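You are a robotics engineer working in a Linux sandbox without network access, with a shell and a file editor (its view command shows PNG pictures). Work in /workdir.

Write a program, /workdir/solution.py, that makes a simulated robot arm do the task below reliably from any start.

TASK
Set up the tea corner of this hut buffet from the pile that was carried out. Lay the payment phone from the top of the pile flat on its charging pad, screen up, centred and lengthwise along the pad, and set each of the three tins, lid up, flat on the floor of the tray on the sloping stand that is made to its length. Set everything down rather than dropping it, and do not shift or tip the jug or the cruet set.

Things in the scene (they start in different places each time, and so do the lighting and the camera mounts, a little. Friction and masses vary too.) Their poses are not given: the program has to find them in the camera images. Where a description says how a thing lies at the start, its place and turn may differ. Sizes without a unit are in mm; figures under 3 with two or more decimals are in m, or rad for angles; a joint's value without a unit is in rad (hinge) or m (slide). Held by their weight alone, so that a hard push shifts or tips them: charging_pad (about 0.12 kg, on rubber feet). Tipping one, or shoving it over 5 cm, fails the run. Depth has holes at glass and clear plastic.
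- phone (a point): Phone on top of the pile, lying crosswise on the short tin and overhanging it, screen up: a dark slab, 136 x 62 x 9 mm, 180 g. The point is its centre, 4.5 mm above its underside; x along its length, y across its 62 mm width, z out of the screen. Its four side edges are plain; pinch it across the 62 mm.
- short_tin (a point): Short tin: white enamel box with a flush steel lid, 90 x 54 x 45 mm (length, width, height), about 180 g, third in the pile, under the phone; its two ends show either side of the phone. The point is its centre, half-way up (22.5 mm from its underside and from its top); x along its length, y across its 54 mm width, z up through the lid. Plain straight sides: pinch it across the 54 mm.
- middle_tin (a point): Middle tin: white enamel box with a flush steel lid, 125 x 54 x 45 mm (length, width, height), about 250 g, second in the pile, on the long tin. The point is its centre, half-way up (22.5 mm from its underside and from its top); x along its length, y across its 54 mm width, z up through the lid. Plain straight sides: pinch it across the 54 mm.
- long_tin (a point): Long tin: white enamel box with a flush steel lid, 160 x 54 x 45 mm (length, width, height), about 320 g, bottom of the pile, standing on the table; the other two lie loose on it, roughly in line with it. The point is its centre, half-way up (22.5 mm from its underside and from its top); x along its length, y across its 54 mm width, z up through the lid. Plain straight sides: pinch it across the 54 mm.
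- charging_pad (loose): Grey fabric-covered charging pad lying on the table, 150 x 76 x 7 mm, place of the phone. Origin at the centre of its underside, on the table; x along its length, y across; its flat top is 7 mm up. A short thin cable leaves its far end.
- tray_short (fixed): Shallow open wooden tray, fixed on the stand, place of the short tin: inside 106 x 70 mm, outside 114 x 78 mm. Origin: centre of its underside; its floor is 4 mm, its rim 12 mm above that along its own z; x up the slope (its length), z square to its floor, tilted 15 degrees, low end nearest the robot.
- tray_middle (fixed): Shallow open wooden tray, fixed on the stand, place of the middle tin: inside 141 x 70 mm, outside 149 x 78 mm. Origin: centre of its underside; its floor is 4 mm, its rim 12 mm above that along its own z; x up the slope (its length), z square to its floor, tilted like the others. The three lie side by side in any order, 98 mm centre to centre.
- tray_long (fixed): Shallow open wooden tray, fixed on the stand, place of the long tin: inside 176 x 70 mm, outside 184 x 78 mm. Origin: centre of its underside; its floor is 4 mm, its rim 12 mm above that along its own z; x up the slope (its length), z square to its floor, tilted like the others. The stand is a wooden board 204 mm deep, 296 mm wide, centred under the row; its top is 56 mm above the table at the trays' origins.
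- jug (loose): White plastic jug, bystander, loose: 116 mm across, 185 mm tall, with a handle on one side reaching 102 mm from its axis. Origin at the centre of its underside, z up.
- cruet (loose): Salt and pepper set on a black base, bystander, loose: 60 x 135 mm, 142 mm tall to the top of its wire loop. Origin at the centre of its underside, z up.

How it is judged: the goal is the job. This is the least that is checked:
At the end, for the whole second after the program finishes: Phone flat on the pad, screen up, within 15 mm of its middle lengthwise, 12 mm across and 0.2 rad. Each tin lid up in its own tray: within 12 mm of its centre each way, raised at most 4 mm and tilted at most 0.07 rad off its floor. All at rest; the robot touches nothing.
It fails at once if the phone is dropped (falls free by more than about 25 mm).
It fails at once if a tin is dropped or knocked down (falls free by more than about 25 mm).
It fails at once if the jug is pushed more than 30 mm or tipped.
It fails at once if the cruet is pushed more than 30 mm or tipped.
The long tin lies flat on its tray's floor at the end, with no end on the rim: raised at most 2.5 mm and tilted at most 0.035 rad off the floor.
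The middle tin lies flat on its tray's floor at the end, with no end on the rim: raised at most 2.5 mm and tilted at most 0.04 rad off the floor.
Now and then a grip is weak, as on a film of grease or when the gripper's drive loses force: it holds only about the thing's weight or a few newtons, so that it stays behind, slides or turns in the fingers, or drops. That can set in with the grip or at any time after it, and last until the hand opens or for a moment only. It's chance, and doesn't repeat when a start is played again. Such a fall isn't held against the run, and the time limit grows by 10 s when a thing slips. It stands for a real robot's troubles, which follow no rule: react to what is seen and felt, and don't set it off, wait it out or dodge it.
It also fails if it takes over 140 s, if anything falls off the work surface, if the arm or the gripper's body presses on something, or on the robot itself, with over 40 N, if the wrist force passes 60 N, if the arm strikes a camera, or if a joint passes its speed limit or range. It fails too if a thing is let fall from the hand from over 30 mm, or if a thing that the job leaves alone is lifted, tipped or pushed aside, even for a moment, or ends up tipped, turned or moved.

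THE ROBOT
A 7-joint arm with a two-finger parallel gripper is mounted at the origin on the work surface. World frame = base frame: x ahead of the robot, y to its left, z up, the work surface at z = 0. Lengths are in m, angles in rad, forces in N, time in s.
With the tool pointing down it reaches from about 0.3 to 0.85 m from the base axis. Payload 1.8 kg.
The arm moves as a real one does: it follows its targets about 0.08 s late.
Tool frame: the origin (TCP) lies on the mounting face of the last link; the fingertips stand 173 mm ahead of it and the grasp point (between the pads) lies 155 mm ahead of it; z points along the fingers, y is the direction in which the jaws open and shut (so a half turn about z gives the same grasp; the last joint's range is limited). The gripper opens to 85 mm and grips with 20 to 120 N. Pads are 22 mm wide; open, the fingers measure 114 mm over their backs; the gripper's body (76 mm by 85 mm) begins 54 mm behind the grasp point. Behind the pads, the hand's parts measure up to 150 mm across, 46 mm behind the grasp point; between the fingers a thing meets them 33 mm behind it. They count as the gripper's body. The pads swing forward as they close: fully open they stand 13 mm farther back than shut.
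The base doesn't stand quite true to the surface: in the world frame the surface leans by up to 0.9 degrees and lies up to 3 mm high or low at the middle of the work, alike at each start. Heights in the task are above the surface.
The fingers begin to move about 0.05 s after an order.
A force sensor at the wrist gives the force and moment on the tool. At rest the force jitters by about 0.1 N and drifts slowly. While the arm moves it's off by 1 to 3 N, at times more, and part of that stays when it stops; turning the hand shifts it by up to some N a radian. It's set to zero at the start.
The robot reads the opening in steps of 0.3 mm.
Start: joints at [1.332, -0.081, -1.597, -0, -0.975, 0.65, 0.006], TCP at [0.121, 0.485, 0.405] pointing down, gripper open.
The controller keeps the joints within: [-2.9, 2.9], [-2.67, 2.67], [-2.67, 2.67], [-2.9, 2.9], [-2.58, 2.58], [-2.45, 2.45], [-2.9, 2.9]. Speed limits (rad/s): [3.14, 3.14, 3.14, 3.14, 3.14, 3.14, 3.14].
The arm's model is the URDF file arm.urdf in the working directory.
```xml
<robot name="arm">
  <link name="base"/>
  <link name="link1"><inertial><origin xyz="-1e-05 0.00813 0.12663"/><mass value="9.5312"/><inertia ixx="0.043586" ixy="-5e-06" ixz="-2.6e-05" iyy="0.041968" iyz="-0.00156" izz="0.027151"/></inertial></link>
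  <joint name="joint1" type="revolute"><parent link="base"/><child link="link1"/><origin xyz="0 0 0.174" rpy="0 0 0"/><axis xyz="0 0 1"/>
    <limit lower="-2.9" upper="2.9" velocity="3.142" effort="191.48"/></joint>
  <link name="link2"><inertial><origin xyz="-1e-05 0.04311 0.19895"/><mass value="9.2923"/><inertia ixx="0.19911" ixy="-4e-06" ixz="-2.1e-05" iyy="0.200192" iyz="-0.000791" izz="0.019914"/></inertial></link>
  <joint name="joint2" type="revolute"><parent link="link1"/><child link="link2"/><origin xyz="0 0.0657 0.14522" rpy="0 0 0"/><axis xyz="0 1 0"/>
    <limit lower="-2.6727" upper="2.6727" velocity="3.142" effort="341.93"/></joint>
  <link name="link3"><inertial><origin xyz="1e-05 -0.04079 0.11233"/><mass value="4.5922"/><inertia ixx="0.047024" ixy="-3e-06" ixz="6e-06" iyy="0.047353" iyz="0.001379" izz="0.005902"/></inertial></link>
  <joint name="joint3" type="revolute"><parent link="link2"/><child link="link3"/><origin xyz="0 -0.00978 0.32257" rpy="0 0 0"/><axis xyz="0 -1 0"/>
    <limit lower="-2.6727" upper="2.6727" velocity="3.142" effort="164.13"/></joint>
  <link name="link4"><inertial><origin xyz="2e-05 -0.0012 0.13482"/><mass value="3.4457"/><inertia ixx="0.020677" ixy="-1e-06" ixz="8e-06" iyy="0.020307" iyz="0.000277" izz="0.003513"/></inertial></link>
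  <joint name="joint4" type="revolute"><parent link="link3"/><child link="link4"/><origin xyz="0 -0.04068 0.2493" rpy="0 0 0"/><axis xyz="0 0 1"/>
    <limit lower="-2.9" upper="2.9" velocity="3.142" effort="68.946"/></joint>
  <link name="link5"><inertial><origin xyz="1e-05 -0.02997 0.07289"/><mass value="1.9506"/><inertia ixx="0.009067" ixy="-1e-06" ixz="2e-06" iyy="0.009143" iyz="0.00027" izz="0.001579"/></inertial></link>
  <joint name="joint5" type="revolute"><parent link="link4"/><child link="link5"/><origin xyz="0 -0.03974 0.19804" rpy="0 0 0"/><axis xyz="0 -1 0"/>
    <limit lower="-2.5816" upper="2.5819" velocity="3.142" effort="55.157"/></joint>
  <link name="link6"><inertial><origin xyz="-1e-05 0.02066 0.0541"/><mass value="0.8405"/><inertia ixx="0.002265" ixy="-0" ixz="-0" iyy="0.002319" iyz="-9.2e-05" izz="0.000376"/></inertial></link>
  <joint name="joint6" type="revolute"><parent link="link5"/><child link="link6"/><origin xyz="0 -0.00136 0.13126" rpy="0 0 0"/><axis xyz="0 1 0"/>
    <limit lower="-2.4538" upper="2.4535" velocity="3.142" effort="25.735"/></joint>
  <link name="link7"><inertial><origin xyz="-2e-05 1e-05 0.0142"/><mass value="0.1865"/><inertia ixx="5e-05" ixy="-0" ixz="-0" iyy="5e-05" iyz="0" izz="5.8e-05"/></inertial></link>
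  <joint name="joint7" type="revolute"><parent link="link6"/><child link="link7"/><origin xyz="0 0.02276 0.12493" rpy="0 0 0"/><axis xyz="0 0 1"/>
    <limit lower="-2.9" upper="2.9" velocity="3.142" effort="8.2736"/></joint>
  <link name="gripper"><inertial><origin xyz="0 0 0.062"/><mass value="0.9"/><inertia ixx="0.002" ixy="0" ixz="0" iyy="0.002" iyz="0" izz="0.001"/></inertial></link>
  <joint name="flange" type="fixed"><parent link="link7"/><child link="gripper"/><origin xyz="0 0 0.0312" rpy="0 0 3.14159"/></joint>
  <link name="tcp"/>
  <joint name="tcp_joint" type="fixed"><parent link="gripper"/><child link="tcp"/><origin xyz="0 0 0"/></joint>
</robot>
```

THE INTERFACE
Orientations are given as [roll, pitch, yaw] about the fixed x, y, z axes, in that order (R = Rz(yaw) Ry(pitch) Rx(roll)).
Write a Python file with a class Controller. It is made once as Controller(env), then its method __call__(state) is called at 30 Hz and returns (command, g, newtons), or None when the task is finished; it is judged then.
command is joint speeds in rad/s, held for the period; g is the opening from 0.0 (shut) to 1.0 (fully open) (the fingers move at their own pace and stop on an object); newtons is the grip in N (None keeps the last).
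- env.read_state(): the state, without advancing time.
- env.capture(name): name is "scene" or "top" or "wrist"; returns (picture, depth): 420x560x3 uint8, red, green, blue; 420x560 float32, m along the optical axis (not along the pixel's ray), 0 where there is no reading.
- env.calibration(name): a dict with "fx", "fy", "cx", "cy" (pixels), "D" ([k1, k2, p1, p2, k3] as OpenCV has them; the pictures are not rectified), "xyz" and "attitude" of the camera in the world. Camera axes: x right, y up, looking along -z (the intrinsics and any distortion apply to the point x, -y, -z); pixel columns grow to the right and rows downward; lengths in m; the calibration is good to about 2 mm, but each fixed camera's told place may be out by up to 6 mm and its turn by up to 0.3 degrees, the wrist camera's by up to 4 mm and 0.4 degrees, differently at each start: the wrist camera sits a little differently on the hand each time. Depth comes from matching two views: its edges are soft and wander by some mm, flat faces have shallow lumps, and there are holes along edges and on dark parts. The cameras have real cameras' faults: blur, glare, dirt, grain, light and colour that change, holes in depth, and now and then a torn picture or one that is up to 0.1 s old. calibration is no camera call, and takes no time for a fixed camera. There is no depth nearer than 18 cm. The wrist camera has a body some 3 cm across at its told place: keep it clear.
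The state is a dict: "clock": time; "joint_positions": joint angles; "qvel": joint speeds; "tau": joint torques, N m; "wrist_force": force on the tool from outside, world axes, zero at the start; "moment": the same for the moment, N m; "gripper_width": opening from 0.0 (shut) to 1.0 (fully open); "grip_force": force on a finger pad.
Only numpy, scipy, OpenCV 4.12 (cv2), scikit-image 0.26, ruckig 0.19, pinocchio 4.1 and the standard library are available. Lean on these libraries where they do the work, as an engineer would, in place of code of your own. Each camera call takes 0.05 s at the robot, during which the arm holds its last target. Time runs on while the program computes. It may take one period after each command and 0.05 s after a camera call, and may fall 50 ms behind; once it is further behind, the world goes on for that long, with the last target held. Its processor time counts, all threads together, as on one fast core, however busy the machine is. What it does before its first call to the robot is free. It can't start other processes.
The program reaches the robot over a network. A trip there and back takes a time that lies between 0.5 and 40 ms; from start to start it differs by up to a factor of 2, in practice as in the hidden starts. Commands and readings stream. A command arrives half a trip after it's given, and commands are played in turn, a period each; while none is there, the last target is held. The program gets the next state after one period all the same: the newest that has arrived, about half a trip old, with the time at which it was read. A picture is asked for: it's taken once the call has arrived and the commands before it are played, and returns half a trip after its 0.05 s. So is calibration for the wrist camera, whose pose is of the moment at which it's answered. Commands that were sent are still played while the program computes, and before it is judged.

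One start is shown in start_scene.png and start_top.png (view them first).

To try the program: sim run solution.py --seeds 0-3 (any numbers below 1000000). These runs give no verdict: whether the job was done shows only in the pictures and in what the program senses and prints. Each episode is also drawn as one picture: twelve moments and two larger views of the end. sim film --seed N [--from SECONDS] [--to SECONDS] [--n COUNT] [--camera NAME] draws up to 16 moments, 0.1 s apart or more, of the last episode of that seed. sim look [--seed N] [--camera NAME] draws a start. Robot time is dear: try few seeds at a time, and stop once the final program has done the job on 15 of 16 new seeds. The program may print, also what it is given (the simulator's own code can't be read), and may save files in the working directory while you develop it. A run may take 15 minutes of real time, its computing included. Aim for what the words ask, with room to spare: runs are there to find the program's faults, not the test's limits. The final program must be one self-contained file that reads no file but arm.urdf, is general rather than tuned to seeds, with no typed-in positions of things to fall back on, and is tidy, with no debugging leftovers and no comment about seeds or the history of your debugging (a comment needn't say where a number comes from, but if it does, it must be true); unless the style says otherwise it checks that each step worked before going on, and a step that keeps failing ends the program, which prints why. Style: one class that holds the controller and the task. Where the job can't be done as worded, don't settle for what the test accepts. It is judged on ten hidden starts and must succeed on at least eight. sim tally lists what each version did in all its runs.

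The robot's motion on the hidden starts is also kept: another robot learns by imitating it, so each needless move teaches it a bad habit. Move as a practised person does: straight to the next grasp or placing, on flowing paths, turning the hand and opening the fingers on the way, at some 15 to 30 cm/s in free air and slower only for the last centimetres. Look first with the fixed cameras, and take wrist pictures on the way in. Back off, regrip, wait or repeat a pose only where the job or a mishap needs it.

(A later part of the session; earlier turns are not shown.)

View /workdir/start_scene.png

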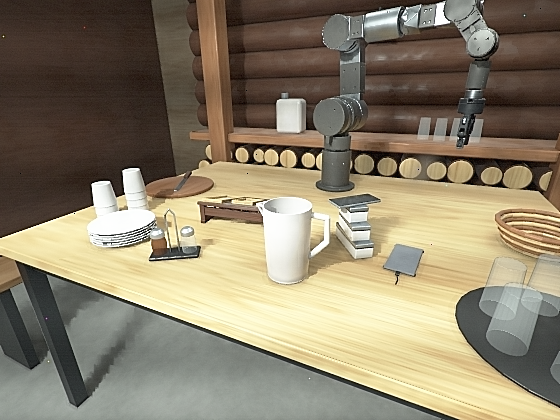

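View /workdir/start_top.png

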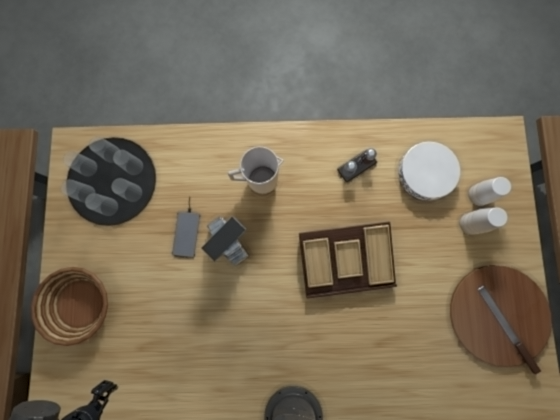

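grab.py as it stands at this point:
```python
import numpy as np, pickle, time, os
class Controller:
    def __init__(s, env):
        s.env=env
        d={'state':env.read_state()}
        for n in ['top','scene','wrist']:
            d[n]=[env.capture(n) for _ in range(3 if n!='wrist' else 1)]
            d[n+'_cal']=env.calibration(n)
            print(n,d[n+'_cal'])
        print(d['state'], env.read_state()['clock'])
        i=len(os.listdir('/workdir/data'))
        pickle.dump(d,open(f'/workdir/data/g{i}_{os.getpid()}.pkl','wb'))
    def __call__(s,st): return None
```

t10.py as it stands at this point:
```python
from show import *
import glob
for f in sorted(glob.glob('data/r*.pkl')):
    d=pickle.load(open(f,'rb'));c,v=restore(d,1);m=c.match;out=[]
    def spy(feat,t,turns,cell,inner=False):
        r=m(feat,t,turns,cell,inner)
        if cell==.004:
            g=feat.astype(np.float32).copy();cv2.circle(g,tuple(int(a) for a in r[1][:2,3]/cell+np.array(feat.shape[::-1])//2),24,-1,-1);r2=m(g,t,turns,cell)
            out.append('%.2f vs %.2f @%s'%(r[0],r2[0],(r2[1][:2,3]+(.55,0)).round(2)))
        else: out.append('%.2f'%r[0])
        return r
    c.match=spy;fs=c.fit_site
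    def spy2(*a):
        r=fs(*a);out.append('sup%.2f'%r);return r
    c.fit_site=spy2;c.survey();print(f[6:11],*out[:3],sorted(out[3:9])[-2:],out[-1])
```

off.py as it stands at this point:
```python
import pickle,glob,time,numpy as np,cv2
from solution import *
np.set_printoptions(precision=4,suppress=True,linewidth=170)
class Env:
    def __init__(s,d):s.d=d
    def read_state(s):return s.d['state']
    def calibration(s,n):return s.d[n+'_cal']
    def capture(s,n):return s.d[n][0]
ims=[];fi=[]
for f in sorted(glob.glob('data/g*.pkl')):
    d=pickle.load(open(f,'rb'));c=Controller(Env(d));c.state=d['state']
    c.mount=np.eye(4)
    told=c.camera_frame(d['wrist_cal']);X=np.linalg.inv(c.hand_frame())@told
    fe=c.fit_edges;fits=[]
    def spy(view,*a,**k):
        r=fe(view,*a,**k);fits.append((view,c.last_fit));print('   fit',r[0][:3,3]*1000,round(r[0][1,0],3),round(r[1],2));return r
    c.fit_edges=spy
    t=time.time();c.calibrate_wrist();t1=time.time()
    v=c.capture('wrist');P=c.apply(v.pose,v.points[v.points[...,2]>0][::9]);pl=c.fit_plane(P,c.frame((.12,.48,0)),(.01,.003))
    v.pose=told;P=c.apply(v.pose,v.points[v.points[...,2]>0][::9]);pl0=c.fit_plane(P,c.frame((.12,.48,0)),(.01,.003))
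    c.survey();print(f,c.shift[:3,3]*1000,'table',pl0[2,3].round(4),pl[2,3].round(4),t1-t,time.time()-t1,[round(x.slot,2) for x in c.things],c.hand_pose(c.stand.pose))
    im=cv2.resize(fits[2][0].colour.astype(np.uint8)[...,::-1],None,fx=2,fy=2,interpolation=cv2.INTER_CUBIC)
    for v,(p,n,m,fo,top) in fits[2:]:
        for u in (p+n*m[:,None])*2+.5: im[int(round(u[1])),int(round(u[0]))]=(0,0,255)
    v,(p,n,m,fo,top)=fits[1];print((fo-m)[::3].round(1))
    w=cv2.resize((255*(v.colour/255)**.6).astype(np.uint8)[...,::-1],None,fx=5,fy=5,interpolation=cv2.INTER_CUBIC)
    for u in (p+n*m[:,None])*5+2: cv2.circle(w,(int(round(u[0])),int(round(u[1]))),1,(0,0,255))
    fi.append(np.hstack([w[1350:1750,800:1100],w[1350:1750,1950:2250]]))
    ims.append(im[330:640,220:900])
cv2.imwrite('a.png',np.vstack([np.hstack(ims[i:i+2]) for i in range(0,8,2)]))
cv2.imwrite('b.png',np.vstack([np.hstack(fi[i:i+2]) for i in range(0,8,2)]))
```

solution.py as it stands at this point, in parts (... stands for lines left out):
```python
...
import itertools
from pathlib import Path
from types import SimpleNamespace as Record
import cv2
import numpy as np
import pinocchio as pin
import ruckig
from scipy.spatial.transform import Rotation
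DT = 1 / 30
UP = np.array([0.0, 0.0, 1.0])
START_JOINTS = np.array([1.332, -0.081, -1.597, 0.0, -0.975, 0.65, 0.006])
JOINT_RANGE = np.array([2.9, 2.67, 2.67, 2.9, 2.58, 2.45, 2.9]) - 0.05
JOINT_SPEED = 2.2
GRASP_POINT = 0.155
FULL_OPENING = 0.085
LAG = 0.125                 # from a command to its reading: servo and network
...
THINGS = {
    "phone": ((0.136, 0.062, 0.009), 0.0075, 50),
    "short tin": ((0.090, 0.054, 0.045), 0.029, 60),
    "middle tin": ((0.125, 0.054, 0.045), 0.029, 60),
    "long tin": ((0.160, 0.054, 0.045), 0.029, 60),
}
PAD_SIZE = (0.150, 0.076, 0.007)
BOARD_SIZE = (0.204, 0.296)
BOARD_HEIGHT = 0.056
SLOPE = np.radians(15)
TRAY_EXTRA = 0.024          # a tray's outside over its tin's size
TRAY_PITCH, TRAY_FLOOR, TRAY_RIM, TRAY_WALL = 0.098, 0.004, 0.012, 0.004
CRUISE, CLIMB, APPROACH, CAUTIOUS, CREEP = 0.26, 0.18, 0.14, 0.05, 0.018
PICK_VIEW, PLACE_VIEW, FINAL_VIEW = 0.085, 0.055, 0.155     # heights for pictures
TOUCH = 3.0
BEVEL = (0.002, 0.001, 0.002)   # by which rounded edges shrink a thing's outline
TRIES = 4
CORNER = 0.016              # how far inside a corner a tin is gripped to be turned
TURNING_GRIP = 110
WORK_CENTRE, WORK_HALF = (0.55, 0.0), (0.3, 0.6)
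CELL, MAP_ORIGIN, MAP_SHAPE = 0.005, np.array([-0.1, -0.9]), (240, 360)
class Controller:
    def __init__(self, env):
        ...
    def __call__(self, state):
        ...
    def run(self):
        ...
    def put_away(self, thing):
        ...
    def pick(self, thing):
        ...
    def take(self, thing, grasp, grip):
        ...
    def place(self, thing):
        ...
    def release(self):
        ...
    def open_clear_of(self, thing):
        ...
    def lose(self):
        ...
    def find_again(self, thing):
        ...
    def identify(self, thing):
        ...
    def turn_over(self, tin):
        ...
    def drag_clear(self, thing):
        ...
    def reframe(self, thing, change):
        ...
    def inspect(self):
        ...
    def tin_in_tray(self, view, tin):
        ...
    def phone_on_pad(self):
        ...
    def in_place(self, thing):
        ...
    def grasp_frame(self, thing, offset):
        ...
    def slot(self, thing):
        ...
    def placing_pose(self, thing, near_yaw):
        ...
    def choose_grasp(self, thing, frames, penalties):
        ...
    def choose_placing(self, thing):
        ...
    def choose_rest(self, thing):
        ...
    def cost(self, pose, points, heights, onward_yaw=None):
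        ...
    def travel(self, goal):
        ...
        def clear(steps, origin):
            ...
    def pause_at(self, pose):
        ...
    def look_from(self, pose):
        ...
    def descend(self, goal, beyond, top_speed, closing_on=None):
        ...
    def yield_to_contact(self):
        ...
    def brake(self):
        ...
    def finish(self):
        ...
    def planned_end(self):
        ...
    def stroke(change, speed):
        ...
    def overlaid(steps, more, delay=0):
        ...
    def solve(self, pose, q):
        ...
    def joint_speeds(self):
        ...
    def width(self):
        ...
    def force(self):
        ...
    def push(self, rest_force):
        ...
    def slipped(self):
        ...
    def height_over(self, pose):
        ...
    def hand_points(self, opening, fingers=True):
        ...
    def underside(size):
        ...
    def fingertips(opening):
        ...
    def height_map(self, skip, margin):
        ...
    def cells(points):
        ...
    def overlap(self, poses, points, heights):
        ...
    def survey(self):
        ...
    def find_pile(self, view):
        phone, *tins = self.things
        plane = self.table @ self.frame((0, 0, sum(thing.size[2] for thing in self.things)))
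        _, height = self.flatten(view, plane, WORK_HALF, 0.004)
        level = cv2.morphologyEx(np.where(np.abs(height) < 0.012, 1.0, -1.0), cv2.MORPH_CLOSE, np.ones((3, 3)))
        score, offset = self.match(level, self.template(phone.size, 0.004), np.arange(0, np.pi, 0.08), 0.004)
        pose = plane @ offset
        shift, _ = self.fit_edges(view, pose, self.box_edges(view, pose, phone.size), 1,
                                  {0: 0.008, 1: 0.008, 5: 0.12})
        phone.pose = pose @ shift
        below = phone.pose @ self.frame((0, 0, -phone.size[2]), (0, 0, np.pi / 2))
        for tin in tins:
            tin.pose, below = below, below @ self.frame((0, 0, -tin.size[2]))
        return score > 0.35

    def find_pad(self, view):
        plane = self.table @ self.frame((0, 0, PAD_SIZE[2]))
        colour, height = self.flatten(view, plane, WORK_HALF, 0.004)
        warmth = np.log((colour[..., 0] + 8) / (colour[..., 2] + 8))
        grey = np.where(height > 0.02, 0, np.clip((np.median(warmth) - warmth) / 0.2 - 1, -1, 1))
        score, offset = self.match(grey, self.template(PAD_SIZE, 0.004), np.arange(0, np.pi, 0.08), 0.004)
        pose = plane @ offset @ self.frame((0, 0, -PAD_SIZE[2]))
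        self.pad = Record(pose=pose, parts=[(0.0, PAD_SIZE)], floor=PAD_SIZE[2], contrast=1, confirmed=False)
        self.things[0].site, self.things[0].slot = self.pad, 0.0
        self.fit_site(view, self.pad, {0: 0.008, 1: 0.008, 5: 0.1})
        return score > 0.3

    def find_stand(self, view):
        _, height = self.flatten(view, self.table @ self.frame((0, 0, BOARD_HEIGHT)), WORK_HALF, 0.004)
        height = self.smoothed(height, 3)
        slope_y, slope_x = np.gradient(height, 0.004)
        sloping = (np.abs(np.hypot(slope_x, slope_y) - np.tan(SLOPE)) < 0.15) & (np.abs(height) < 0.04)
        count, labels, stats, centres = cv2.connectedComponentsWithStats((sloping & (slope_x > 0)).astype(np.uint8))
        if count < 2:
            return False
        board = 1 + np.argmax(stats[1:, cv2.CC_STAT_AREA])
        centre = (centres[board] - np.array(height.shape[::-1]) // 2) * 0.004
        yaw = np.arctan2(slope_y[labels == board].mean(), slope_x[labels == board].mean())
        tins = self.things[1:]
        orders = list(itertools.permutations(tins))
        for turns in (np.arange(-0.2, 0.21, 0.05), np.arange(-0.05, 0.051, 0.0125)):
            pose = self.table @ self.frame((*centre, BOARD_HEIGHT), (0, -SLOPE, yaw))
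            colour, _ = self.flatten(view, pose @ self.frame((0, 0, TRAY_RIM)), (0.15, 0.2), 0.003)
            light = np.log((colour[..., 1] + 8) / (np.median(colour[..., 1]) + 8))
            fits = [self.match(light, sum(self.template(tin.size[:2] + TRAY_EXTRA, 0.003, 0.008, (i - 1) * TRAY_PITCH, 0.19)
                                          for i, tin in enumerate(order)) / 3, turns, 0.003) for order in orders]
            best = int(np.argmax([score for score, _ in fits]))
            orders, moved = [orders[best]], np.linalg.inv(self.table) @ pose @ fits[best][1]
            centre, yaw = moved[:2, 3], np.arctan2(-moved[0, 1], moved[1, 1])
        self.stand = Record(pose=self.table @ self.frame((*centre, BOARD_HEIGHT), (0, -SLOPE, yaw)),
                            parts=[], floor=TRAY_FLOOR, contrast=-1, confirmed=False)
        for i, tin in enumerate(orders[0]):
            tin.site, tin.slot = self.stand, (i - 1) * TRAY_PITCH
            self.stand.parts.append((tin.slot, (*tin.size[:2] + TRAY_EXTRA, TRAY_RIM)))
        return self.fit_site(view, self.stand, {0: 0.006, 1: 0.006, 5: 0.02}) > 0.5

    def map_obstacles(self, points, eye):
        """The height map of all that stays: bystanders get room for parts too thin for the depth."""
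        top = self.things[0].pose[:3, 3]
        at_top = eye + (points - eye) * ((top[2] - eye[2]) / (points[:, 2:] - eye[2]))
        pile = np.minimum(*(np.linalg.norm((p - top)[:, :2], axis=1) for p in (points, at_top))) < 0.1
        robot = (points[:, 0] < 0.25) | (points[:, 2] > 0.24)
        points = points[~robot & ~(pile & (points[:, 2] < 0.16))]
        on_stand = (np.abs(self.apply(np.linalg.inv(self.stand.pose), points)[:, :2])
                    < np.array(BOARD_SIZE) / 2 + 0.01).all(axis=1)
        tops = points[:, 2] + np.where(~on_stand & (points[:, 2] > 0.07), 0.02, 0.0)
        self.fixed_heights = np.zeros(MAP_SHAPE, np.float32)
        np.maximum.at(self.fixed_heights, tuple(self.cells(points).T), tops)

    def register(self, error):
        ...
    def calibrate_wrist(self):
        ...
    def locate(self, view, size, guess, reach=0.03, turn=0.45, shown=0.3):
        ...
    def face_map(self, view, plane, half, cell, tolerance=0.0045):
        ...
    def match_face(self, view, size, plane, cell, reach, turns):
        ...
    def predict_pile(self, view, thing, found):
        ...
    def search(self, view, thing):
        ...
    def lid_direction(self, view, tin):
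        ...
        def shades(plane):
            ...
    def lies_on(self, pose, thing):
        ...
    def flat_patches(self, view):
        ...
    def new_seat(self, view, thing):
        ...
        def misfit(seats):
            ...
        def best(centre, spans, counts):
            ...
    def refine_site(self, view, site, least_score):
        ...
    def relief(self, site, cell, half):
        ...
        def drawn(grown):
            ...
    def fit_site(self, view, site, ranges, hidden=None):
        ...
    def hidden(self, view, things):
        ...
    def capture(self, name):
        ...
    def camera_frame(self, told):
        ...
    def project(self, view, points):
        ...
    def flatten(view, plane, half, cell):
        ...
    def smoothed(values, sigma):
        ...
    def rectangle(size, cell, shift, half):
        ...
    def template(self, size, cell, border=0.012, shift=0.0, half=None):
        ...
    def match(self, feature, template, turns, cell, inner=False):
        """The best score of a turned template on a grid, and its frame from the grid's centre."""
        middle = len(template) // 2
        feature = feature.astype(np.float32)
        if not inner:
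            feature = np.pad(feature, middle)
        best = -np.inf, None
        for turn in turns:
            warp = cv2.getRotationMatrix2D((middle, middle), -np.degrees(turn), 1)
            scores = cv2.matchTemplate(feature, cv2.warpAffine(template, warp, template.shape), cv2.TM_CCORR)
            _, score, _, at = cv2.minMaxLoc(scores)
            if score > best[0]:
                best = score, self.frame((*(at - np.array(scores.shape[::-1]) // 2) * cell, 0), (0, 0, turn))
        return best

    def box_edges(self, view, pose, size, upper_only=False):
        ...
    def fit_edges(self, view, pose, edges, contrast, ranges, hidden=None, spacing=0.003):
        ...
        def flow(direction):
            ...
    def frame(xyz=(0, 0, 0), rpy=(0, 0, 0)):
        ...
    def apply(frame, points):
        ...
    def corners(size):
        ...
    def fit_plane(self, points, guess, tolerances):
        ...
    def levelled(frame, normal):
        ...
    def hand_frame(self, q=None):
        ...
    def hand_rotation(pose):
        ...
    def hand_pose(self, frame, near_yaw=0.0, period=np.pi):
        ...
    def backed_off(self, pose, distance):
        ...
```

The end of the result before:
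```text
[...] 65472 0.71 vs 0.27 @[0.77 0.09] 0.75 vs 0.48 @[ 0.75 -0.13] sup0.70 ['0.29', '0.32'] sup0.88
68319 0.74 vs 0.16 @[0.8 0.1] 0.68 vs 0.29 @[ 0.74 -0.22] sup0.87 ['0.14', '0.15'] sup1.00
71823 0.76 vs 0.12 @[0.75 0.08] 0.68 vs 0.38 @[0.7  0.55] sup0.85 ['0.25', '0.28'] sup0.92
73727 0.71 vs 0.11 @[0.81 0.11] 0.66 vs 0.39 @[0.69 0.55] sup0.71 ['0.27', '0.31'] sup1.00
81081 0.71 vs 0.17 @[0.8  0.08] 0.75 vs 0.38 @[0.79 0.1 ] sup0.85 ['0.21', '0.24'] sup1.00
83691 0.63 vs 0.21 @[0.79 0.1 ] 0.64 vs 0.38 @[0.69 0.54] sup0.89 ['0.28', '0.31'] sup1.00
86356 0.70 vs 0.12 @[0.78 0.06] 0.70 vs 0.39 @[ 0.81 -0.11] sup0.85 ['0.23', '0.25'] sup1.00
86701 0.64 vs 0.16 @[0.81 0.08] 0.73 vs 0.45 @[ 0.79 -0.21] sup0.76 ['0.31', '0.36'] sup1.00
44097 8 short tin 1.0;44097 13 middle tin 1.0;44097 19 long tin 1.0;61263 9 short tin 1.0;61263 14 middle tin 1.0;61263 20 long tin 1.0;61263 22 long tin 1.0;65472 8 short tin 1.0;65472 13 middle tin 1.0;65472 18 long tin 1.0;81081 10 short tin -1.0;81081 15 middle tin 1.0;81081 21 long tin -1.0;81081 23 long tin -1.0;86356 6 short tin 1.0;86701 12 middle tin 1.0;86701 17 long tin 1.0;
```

```bash
cd /workdir; python - <<'E'
exec(open('ed.py').read())
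rep("np.where(height > 0.02, 0, np.clip","np.where(height > 0.025, -1, np.clip")
save()
E
python t10.py | awk '{print $1,$7,$8,$9,$10,$11,$12}' | cut -c1-50 | paste - - -; sim run dev.py --seeds 20-25 | sed 's/(forces smoothed.*limit)//'
```

```text
42004 0.71 vs 0.45 @[0.77 0.07] sup0.86	44097 0.69 vs 0.38 @[0.69 0.54] sup0.56	52860 0.66 vs 0.41 @[0.8 0.12] sup0.93
53406 0.67 vs 0.48 @[0.78 0.13] sup0.93	55009 0.74 vs 0.36 @[0.69 0.55] sup0.96	56938 ] 0.70 vs 0.39 @[0.69 0.54]
57198 0.74 vs 0.38 @[0.69 0.55] sup0.89	57716 0.64 vs 0.38 @[0.69 0.54] sup0.89	60825 0.71 vs 0.45 @[0.79 0.15] sup0.84
61263 0.67 vs 0.45 @[0.79 0.04] sup0.91	65472 0.75 vs 0.52 @[0.75 0.04] sup0.70	68319 0.68 vs 0.33 @[0.78 0.08] sup0.87
71823 0.68 vs 0.41 @[0.8 0.08] sup0.85	73727 0.66 vs 0.39 @[0.69 0.55] sup0.71	81081 0.75 vs 0.49 @[0.78 0.11] sup0.85
83691 ] 0.64 vs 0.48 @[0.77 0.08]	86356 0.70 vs 0.47 @[ 0.76 -0.46]	86701 0.73 vs 0.38 @[0.69 0.54] sup0.76
seed 20: ran (33.01 s, 0.33 s of it while the program computed)
  peaks : {'wrist_N': 11.93, 'joint_speed': 0.49}
  printed:
    site[ 0 -1 -1] touch 0.3 site[-2 -2  0] touch -1.3 site[-1  1 -1] touch -0.8 site[ 2 -1  1] touch -0.4 site[-1  1  0]
    final phone [-2.  4.  0.] tilt 0.000 yaw -0.000; short tin [-8.   0.  -0.9] tilt 0.003 yaw 0.000; middle tin [-6.  -0.   0.1] tilt 0.010 yaw 0.000; long tin [-8.   0.  -0.4] tilt 0.007 yaw 0.000; doubt []
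    Done: the phone is on its pad and the tins are in their trays
    slow [(0.0, 290), (31.5, 75)] tag 56069
seed 21: ran (37.14 s, 0.33 s of it while the program computed)
  peaks : {'wrist_N': 15.92, 'joint_speed': 0.49}
  printed:
    site[ 1 -2 -2] touch 0.7 site[ 2 -5  3] touch 0.1 site[ 0 -1  0] touch -0.6 site[0 1 0] touch -1.5 site[0 0 0]
    final phone [ 0.  4. -0.] tilt 0.000 yaw -0.000; short tin [-7.   1.   1.4] tilt 0.014 yaw -0.030; middle tin [-7.   0.   0.5] tilt 0.009 yaw -0.000; long tin [-7.  -1.  -0.5] tilt 0.009 yaw 0.000; doubt []
    Done: the phone is on its pad and the tins are in their trays
    slow [(0.0, 294), (35.6, 68)] tag 83218
seed 22: stopped at 7.35 s: the force at the wrist passed 60 N (7.35 s, 0.25 s of it while the program computed)
  peaks : {'wrist_N': 60.07, 'joint_speed': 0.34}
seed 23: ran (32.82 s, 0.33 s of it while the program computed)
  peaks : {'wrist_N': 11.64, 'joint_speed': 0.4}
  printed:
    site[ 2  3 -1] touch 0.7 site[ 0 -4  0] touch -1.0 site[2 0 0] touch -1.1 site[-2 -1  0] touch 0.1 site[0 1 1]
    final phone [ 2. -4.  0.] tilt 0.000 yaw -0.000; short tin [-8.   1.  -0.5] tilt 0.005 yaw -0.000; middle tin [-6.  2. -1.] tilt 0.009 yaw -0.000; long tin [-8.  -2.   0.1] tilt 0.012 yaw 0.030; doubt []
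    Done: the phone is on its pad and the tins are in their trays
    slow [(0.0, 295), (31.3, 74)] tag 64069
seed 24: ran (34.81 s, 0.33 s of it while the program computed)
  peaks : {'wrist_N': 18.74, 'joint_speed': 0.35}
  printed:
    site[0 2 0] touch 0.0 site[-2  1  1] touch -0.8 site[1 0 1] touch -1.3 site[ 0 -1  1] touch -2.2 site[0 0 0]
    final phone [-2.  0.  0.] tilt 0.000 yaw -0.000; short tin [-9.   1.  -0.3] tilt 0.011 yaw 0.000; middle tin [-8.   4.  -1.1] tilt 0.008 yaw -0.000; long tin [-7.   3.  -1.8] tilt 0.010 yaw 0.015; doubt []
    Done: the phone is on its pad and the tins are in their trays
    slow [(0.0, 269), (33.3, 71)] tag 51865
seed 25: ran (31.82 s, 0.31 s of it while the program computed)
  peaks : {'wrist_N': 15.74, 'joint_speed': 0.32}
  printed:
    site[3 3 0] touch -0.2 site[-3 -2  2] touch -1.6 site[-1  2 -2] touch -0.9 site[ 1 -1  1] touch -1.2 site[0 0 0]
    final phone [ 0. -4.  0.] tilt 0.000 yaw -0.000; short tin [-7.   2.  -0.4] tilt 0.007 yaw -0.000; middle tin [-6.   2.   0.6] tilt 0.010 yaw -0.000; long tin [-7.   3.   0.1] tilt 0.013 yaw -0.000; doubt []
    Done: the phone is on its pad and the tins are in their trays
    slow [(0.0, 255), (30.3, 72)] tag 52604
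seed 20 drawn, picture: /workdir/pics/film_42_20.png
seed 21 drawn, picture: /workdir/pics/film_42_21.png
seed 22 drawn, picture: /workdir/pics/film_42_22.png
seed 23 drawn, picture: /workdir/pics/film_42_23.png
seed 24 drawn, picture: /workdir/pics/film_42_24.png
seed 25 drawn, picture: /workdir/pics/film_42_25.png
6 run
```

```bash
cd /workdir; sed -i 's/height > 0.025, -1,/height > 0.025, -0.4,/' solution.py; sim film --seed 22 --from 6.1 --to 7.35 --n 12 --camera wrist; sim film --seed 22 --from 4.0 --to 7.35 --n 12 --camera scene
```

View /workdir/pics/film_42_22.png

```text
picture: /workdir/pics/part_0_22.png
picture: /workdir/pics/part_1_22.png
```

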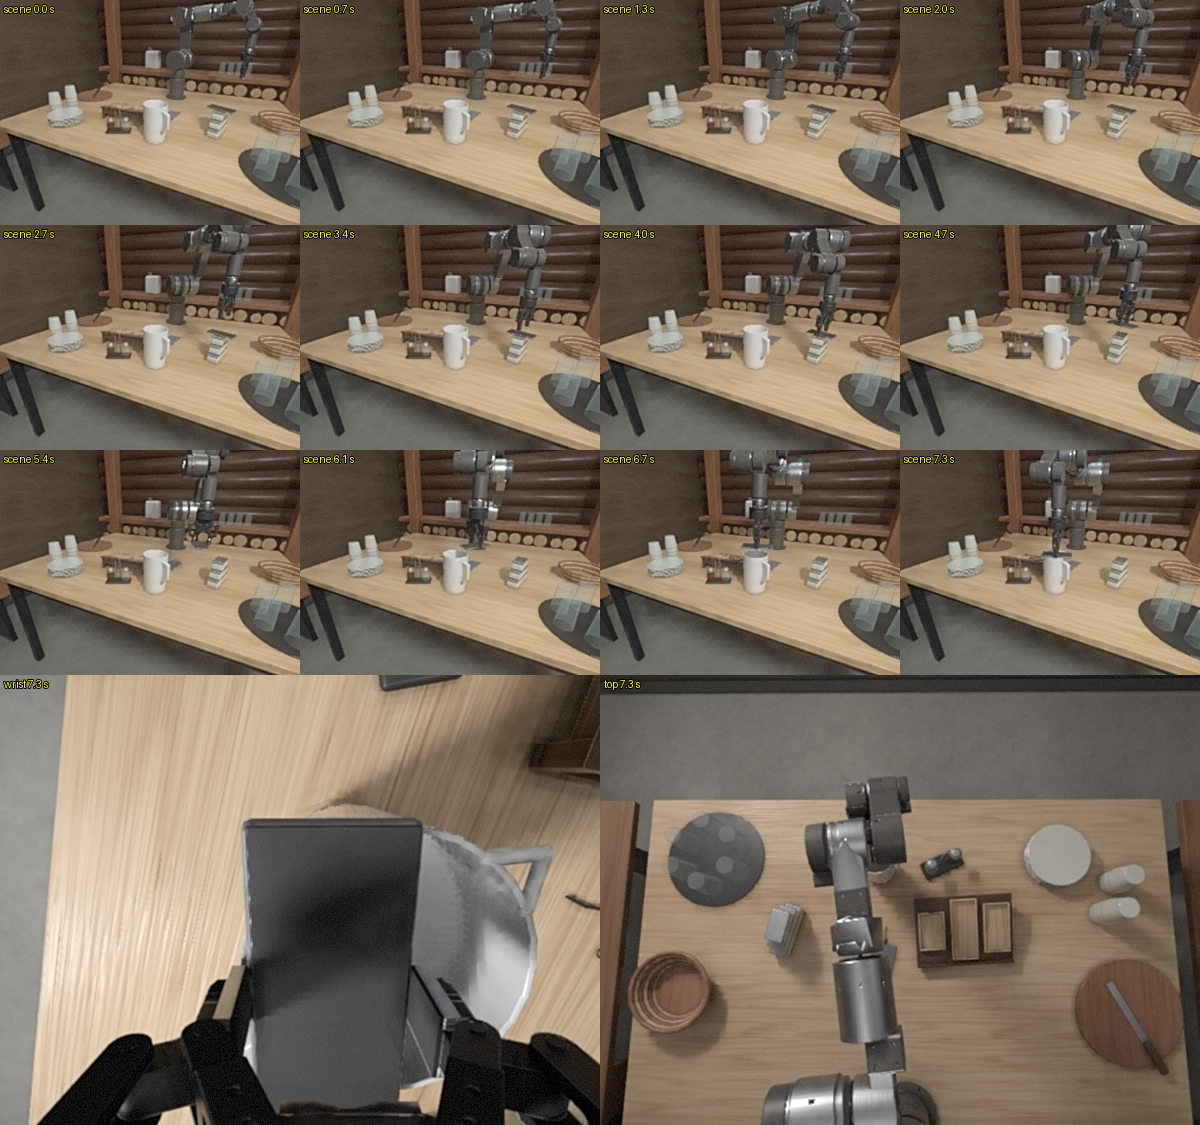

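```bash
cd /workdir; sim run grab.py --seeds 22 >/dev/null; f=$(ls -t data/g*.pkl | head -1); cp $f data/s22.pk; python - <<'E'
import pickle,cv2,numpy as np
from solution import *
d=pickle.load(open('data/s22.pk','rb'))
im=d['top'][0][0];w=np.log((im[...,0]+8.)/(im[...,2]+8.))
print(np.median(w[150:380,100:450]))
cv2.imwrite('a.png',cv2.resize(np.hstack([im[100:380,50:450,::-1],np.repeat(np.clip(w*400+80,0,255).astype(np.uint8)[100:380,50:450,None],3,2)]),None,fx=2,fy=2))
E
```

View /workdir/a.png

```text
0.3483066942682158
```

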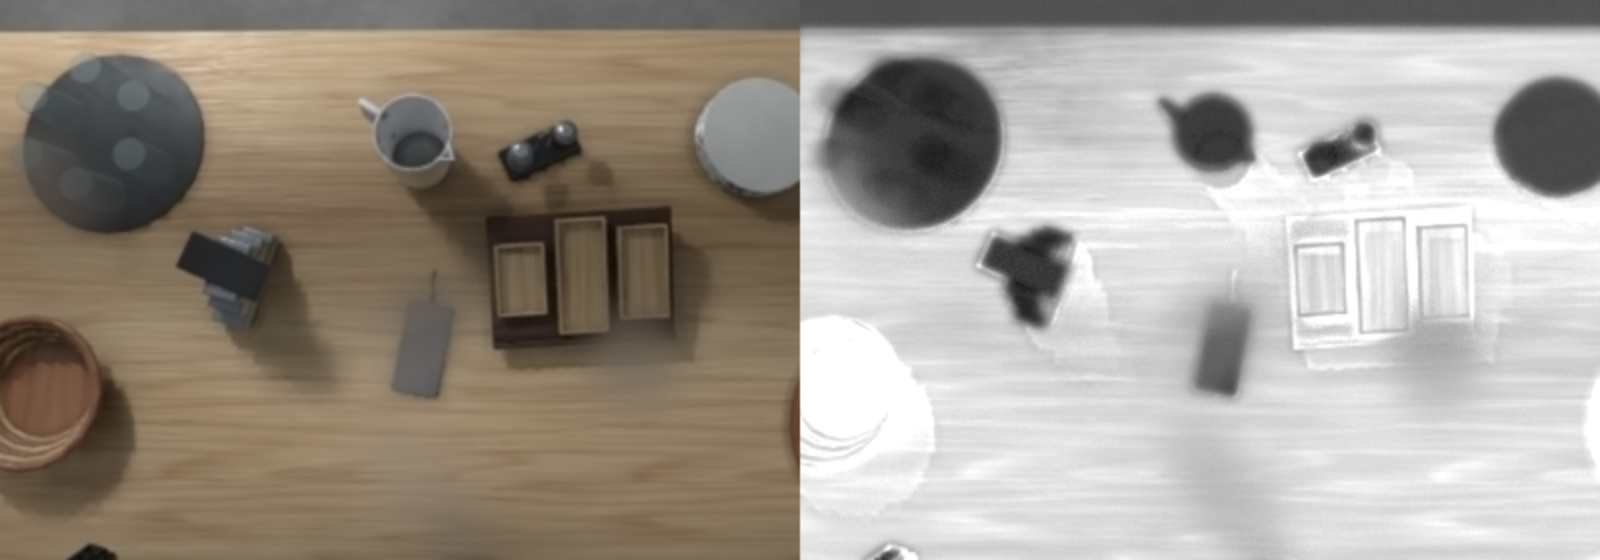

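```bash
cd /workdir; python - <<'E'
exec(open('ed.py').read())
between("        grey = np.where(height >","        pose = plane @ offset @ self.frame((0, 0, -PAD",'''        tall = cv2.dilate((height > 0.025).astype(np.uint8), np.ones((3, 3))) > 0
        grey = np.where(tall, 0, np.clip((np.median(warmth) - warmth) / 0.05 - 2.2, -1, 1))
        outline = self.template(PAD_SIZE, 0.004, 0.02)
        score, offset = self.match(np.dstack([grey, tall]), np.dstack([outline, -2 * np.maximum(outline, 0)]),
                                   np.arange(0, np.pi, 0.08), 0.004)
''')
rep("feature = np.pad(feature, middle)","feature = cv2.copyMakeBorder(feature, *[middle] * 4, cv2.BORDER_CONSTANT)")
rep("cv2.warpAffine(template, warp, template.shape)","cv2.warpAffine(template, warp, template.shape[:2])")
rep("        return score > 0.3\n","        return score > 0.45\n")
rep("            light = np.log((colour[..., 1] + 8) / (np.median(colour[..., 1]) + 8))\n","            light = np.log(colour[..., 1] + 8)\n            light = np.tanh((light - cv2.GaussianBlur(light, (0, 0), 4)) / 0.05)\n")
save()
s=open('t10.py').read()
s=s.replace("for f in sorted(glob.glob('data/r*.pkl')):\n    d=pickle.load(open(f,'rb'));c,v=restore(d,1);","""class Env:
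    def __init__(s,d):s.d=d
    def read_state(s):return s.d['state']
    def calibration(s,n):return s.d[n+'_cal']
    def capture(s,n):return s.d[n][0]
for f in sorted(glob.glob('data/r*.pkl'))+['data/s22.pk']:
    d=pickle.load(open(f,'rb'))
    if 'pics' in d:c,v=restore(d,1)
    else:c=Controller(Env(d));c.state=d['state']
    """).replace("feat.shape[::-1]","feat.shape[1::-1]").replace("24,-1,-1","24,(-1,0),-1")
open('t10.py','w').write(s)
E
python t10.py
```

```text
42004 0.71 vs 0.25 @[0.79 0.05] 0.79 vs 0.44 @[0.69 0.54] sup0.87 ['0.55', '0.60'] sup0.78
44097 0.72 vs 0.09 @[0.75 0.08] 0.77 vs 0.44 @[0.69 0.54] sup0.56 ['0.52', '0.54'] sup0.87
51865 0.70 vs 0.14 @[0.77 0.12] 0.66 vs 0.44 @[0.69 0.54] sup0.95 ['0.56', '0.58'] sup0.81
52604 0.71 vs 0.27 @[0.77 0.1 ] 0.85 vs 0.45 @[0.69 0.54] sup0.75 ['0.53', '0.60'] sup1.00
52860 0.69 vs 0.14 @[0.82 0.12] 0.73 vs 0.44 @[0.69 0.54] sup0.92 ['0.49', '0.52'] sup1.00
53406 0.67 vs 0.20 @[0.79 0.12] 0.74 vs 0.44 @[0.69 0.54] sup0.93 ['0.57', '0.61'] sup1.00
55009 0.75 vs 0.11 @[0.76 0.08] 0.83 vs 0.41 @[0.7  0.54] sup0.96 ['0.54', '0.62'] sup1.00
56069 0.74 vs 0.12 @[0.85 0.06] 0.85 vs 0.44 @[0.69 0.54] sup0.84 ['0.57', '0.61'] sup1.00
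56938 0.66 vs 0.14 @[0.81 0.  ] 0.78 vs 0.45 @[0.69 0.54] sup0.87 ['0.52', '0.54'] sup0.99
57198 0.73 vs 0.16 @[0.77 0.09] 0.84 vs 0.44 @[0.69 0.54] sup0.89 ['0.52', '0.63'] sup0.92
57716 0.72 vs 0.25 @[0.8 0.1] 0.76 vs 0.44 @[0.69 0.54] sup0.89 ['0.53', '0.59'] sup1.00
60825 0.73 vs 0.18 @[0.81 0.14] 0.83 vs 0.44 @[0.69 0.54] sup0.84 ['0.56', '0.59'] sup0.98
61263 0.70 vs 0.20 @[0.79 0.07] 0.77 vs 0.44 @[0.69 0.54] sup0.91 ['0.53', '0.61'] sup1.00
64069 0.65 vs 0.10 @[0.77 0.06] 0.82 vs 0.45 @[0.7  0.54] sup0.87 ['0.57', '0.61'] sup1.00
65472 0.71 vs 0.27 @[0.77 0.09] 0.85 vs 0.44 @[0.69 0.54] sup0.71 ['0.56', '0.59'] sup0.88
68319 0.74 vs 0.16 @[0.8 0.1] 0.91 vs 0.45 @[0.69 0.54] sup0.87 ['0.51', '0.53'] sup0.98
71823 0.76 vs 0.12 @[0.75 0.08] 0.79 vs 0.44 @[0.7  0.54] sup0.85 ['0.51', '0.54'] sup0.92
73727 0.71 vs 0.11 @[0.81 0.11] 0.72 vs 0.45 @[0.7  0.54] sup0.71 ['0.59', '0.64'] sup0.82
81081 0.71 vs 0.17 @[0.8  0.08] 0.85 vs 0.44 @[0.7  0.54] sup0.71 ['0.58', '0.64'] sup1.00
83218 0.73 vs 0.15 @[0.84 0.11] 0.82 vs 0.44 @[0.7  0.54] sup0.86 ['0.55', '0.60'] sup1.00
83691 0.63 vs 0.21 @[0.79 0.1 ] 0.69 vs 0.44 @[0.69 0.54] sup0.88 ['0.52', '0.55'] sup1.00
86356 0.70 vs 0.12 @[0.78 0.06] 0.82 vs 0.44 @[0.69 0.54] sup0.85 ['0.54', '0.57'] sup0.82
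86701 0.64 vs 0.16 @[0.81 0.08] 0.85 vs 0.44 @[0.69 0.54] sup0.76 ['0.58', '0.67'] sup1.00
22.pk 0.68 vs 0.15 @[0.78 0.1 ] 0.66 vs 0.45 @[0.69 0.54] sup0.88 ['0.50', '0.56'] sup1.00
```

```bash
cd /workdir; python - <<'E'
exec(open('ed.py').read())
rep("return score > 0.45\n","return score > 0.5\n")
between("        tins = self.things[1:]\n        orders","    def map_obstacles",'''        tins, slots = self.things[1:], (-TRAY_PITCH, 0.0, TRAY_PITCH)
        trays = sum(self.template(tin.shape + TRAY_EXTRA, 0.003, 0.008, y, 0.19) for tin in tins for y in slots)
        for turns in (np.arange(-0.2, 0.21, 0.025), np.arange(-0.05, 0.051, 0.0125)):
            pose = self.table @ self.frame((*centre, BOARD_HEIGHT), (0, -SLOPE, yaw))
            colour, _ = self.flatten(view, pose @ self.frame((0, 0, TRAY_RIM)), (0.15, 0.2), 0.003)
            light = np.log((colour[..., 1] + 8) / (np.median(colour[..., 1]) + 8))
            moved = np.linalg.inv(self.table) @ pose @ self.match(light, trays, turns, 0.003)[1]
            centre, yaw = moved[:2, 3], np.arctan2(-moved[0, 1], moved[1, 1])
        fits = []
        for order in itertools.permutations(tins):
            stand = Record(pose=self.table @ self.frame((*centre, BOARD_HEIGHT), (0, -SLOPE, yaw)),
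                           parts=[(y, (*tin.shape[:2] + TRAY_EXTRA, TRAY_RIM)) for y, tin in zip(slots, order)],
                           floor=TRAY_FLOOR, contrast=-1, confirmed=False)
            fits.append((self.fit_site(view, stand, {0: 0.012, 1: 0.006, 5: 0.03}), stand, order))
        support, self.stand, order = max(fits, key=lambda fit: fit[0])
        for y, tin in zip(slots, order):
            tin.site, tin.slot = self.stand, y
        return support > 0.5

''')
save()
s=open('t10.py').read()
s=s.replace("print(f[6:11],*out[:3],sorted(out[3:9])[-2:],out[-1])","""print(f[6:11],sorted(out[5:])[-2:],*(([t.slot for t in c.things]==[t['slot'] for t in d['pics'][2]['things']],((c.stand.pose-d['pics'][2]['sites']['stand']['pose'])[:3,3]*1000).round(1)) if 'pics' in d else ()))""")
open('t10.py','w').write(s)
E
python t10.py
```

```text
42004 ['sup0.84', 'sup1.00'] True [ 0. -0.  0.]
44097 ['sup0.73', 'sup0.88'] True [ 0. -0.  0.]
51865 ['sup0.81', 'sup1.00'] True [0. 0. 0.]
52604 ['sup0.80', 'sup0.98'] True [0. 0. 0.]
52860 ['sup0.82', 'sup1.00'] True [ 0. -0.  0.]
53406 ['sup0.79', 'sup1.00'] True [-0. -0. -0.]
55009 ['sup0.82', 'sup1.00'] True [ 0. -0.  0.]
56069 ['sup0.75', 'sup1.00'] True [0. 0. 0.]
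56938 ['sup0.78', 'sup1.00'] True [0. 0. 0.]
57198 ['sup0.82', 'sup1.00'] True [-0. -0. -0.]
57716 ['sup0.79', 'sup1.00'] True [ 0. -0.  0.]
60825 ['sup0.84', 'sup0.98'] True [ 0. -0.  0.]
61263 ['sup0.84', 'sup1.00'] True [0. 0. 0.]
64069 ['sup0.81', 'sup1.00'] True [ 0.1 -0.  -0.8]
65472 ['sup0.76', 'sup0.88'] True [0. 0. 0.]
68319 ['sup0.80', 'sup1.00'] True [0.1 0.1 0. ]
71823 ['sup0.74', 'sup0.92'] True [0. 0. 0.]
73727 ['sup0.82', 'sup1.00'] True [ 0. -0.  0.]
81081 ['sup0.86', 'sup1.00'] True [ 0. -0.  0.]
83218 ['sup0.85', 'sup1.00'] True [-0. -0. -0.]
83691 ['sup0.81', 'sup1.00'] True [ 0. -0.  0.]
86356 ['sup0.81', 'sup1.00'] True [ 0.  -0.2 -0.8]
86701 ['sup0.87', 'sup1.00'] True [ 0. -0.  0.]
22.pk ['sup0.82', 'sup1.00']
```

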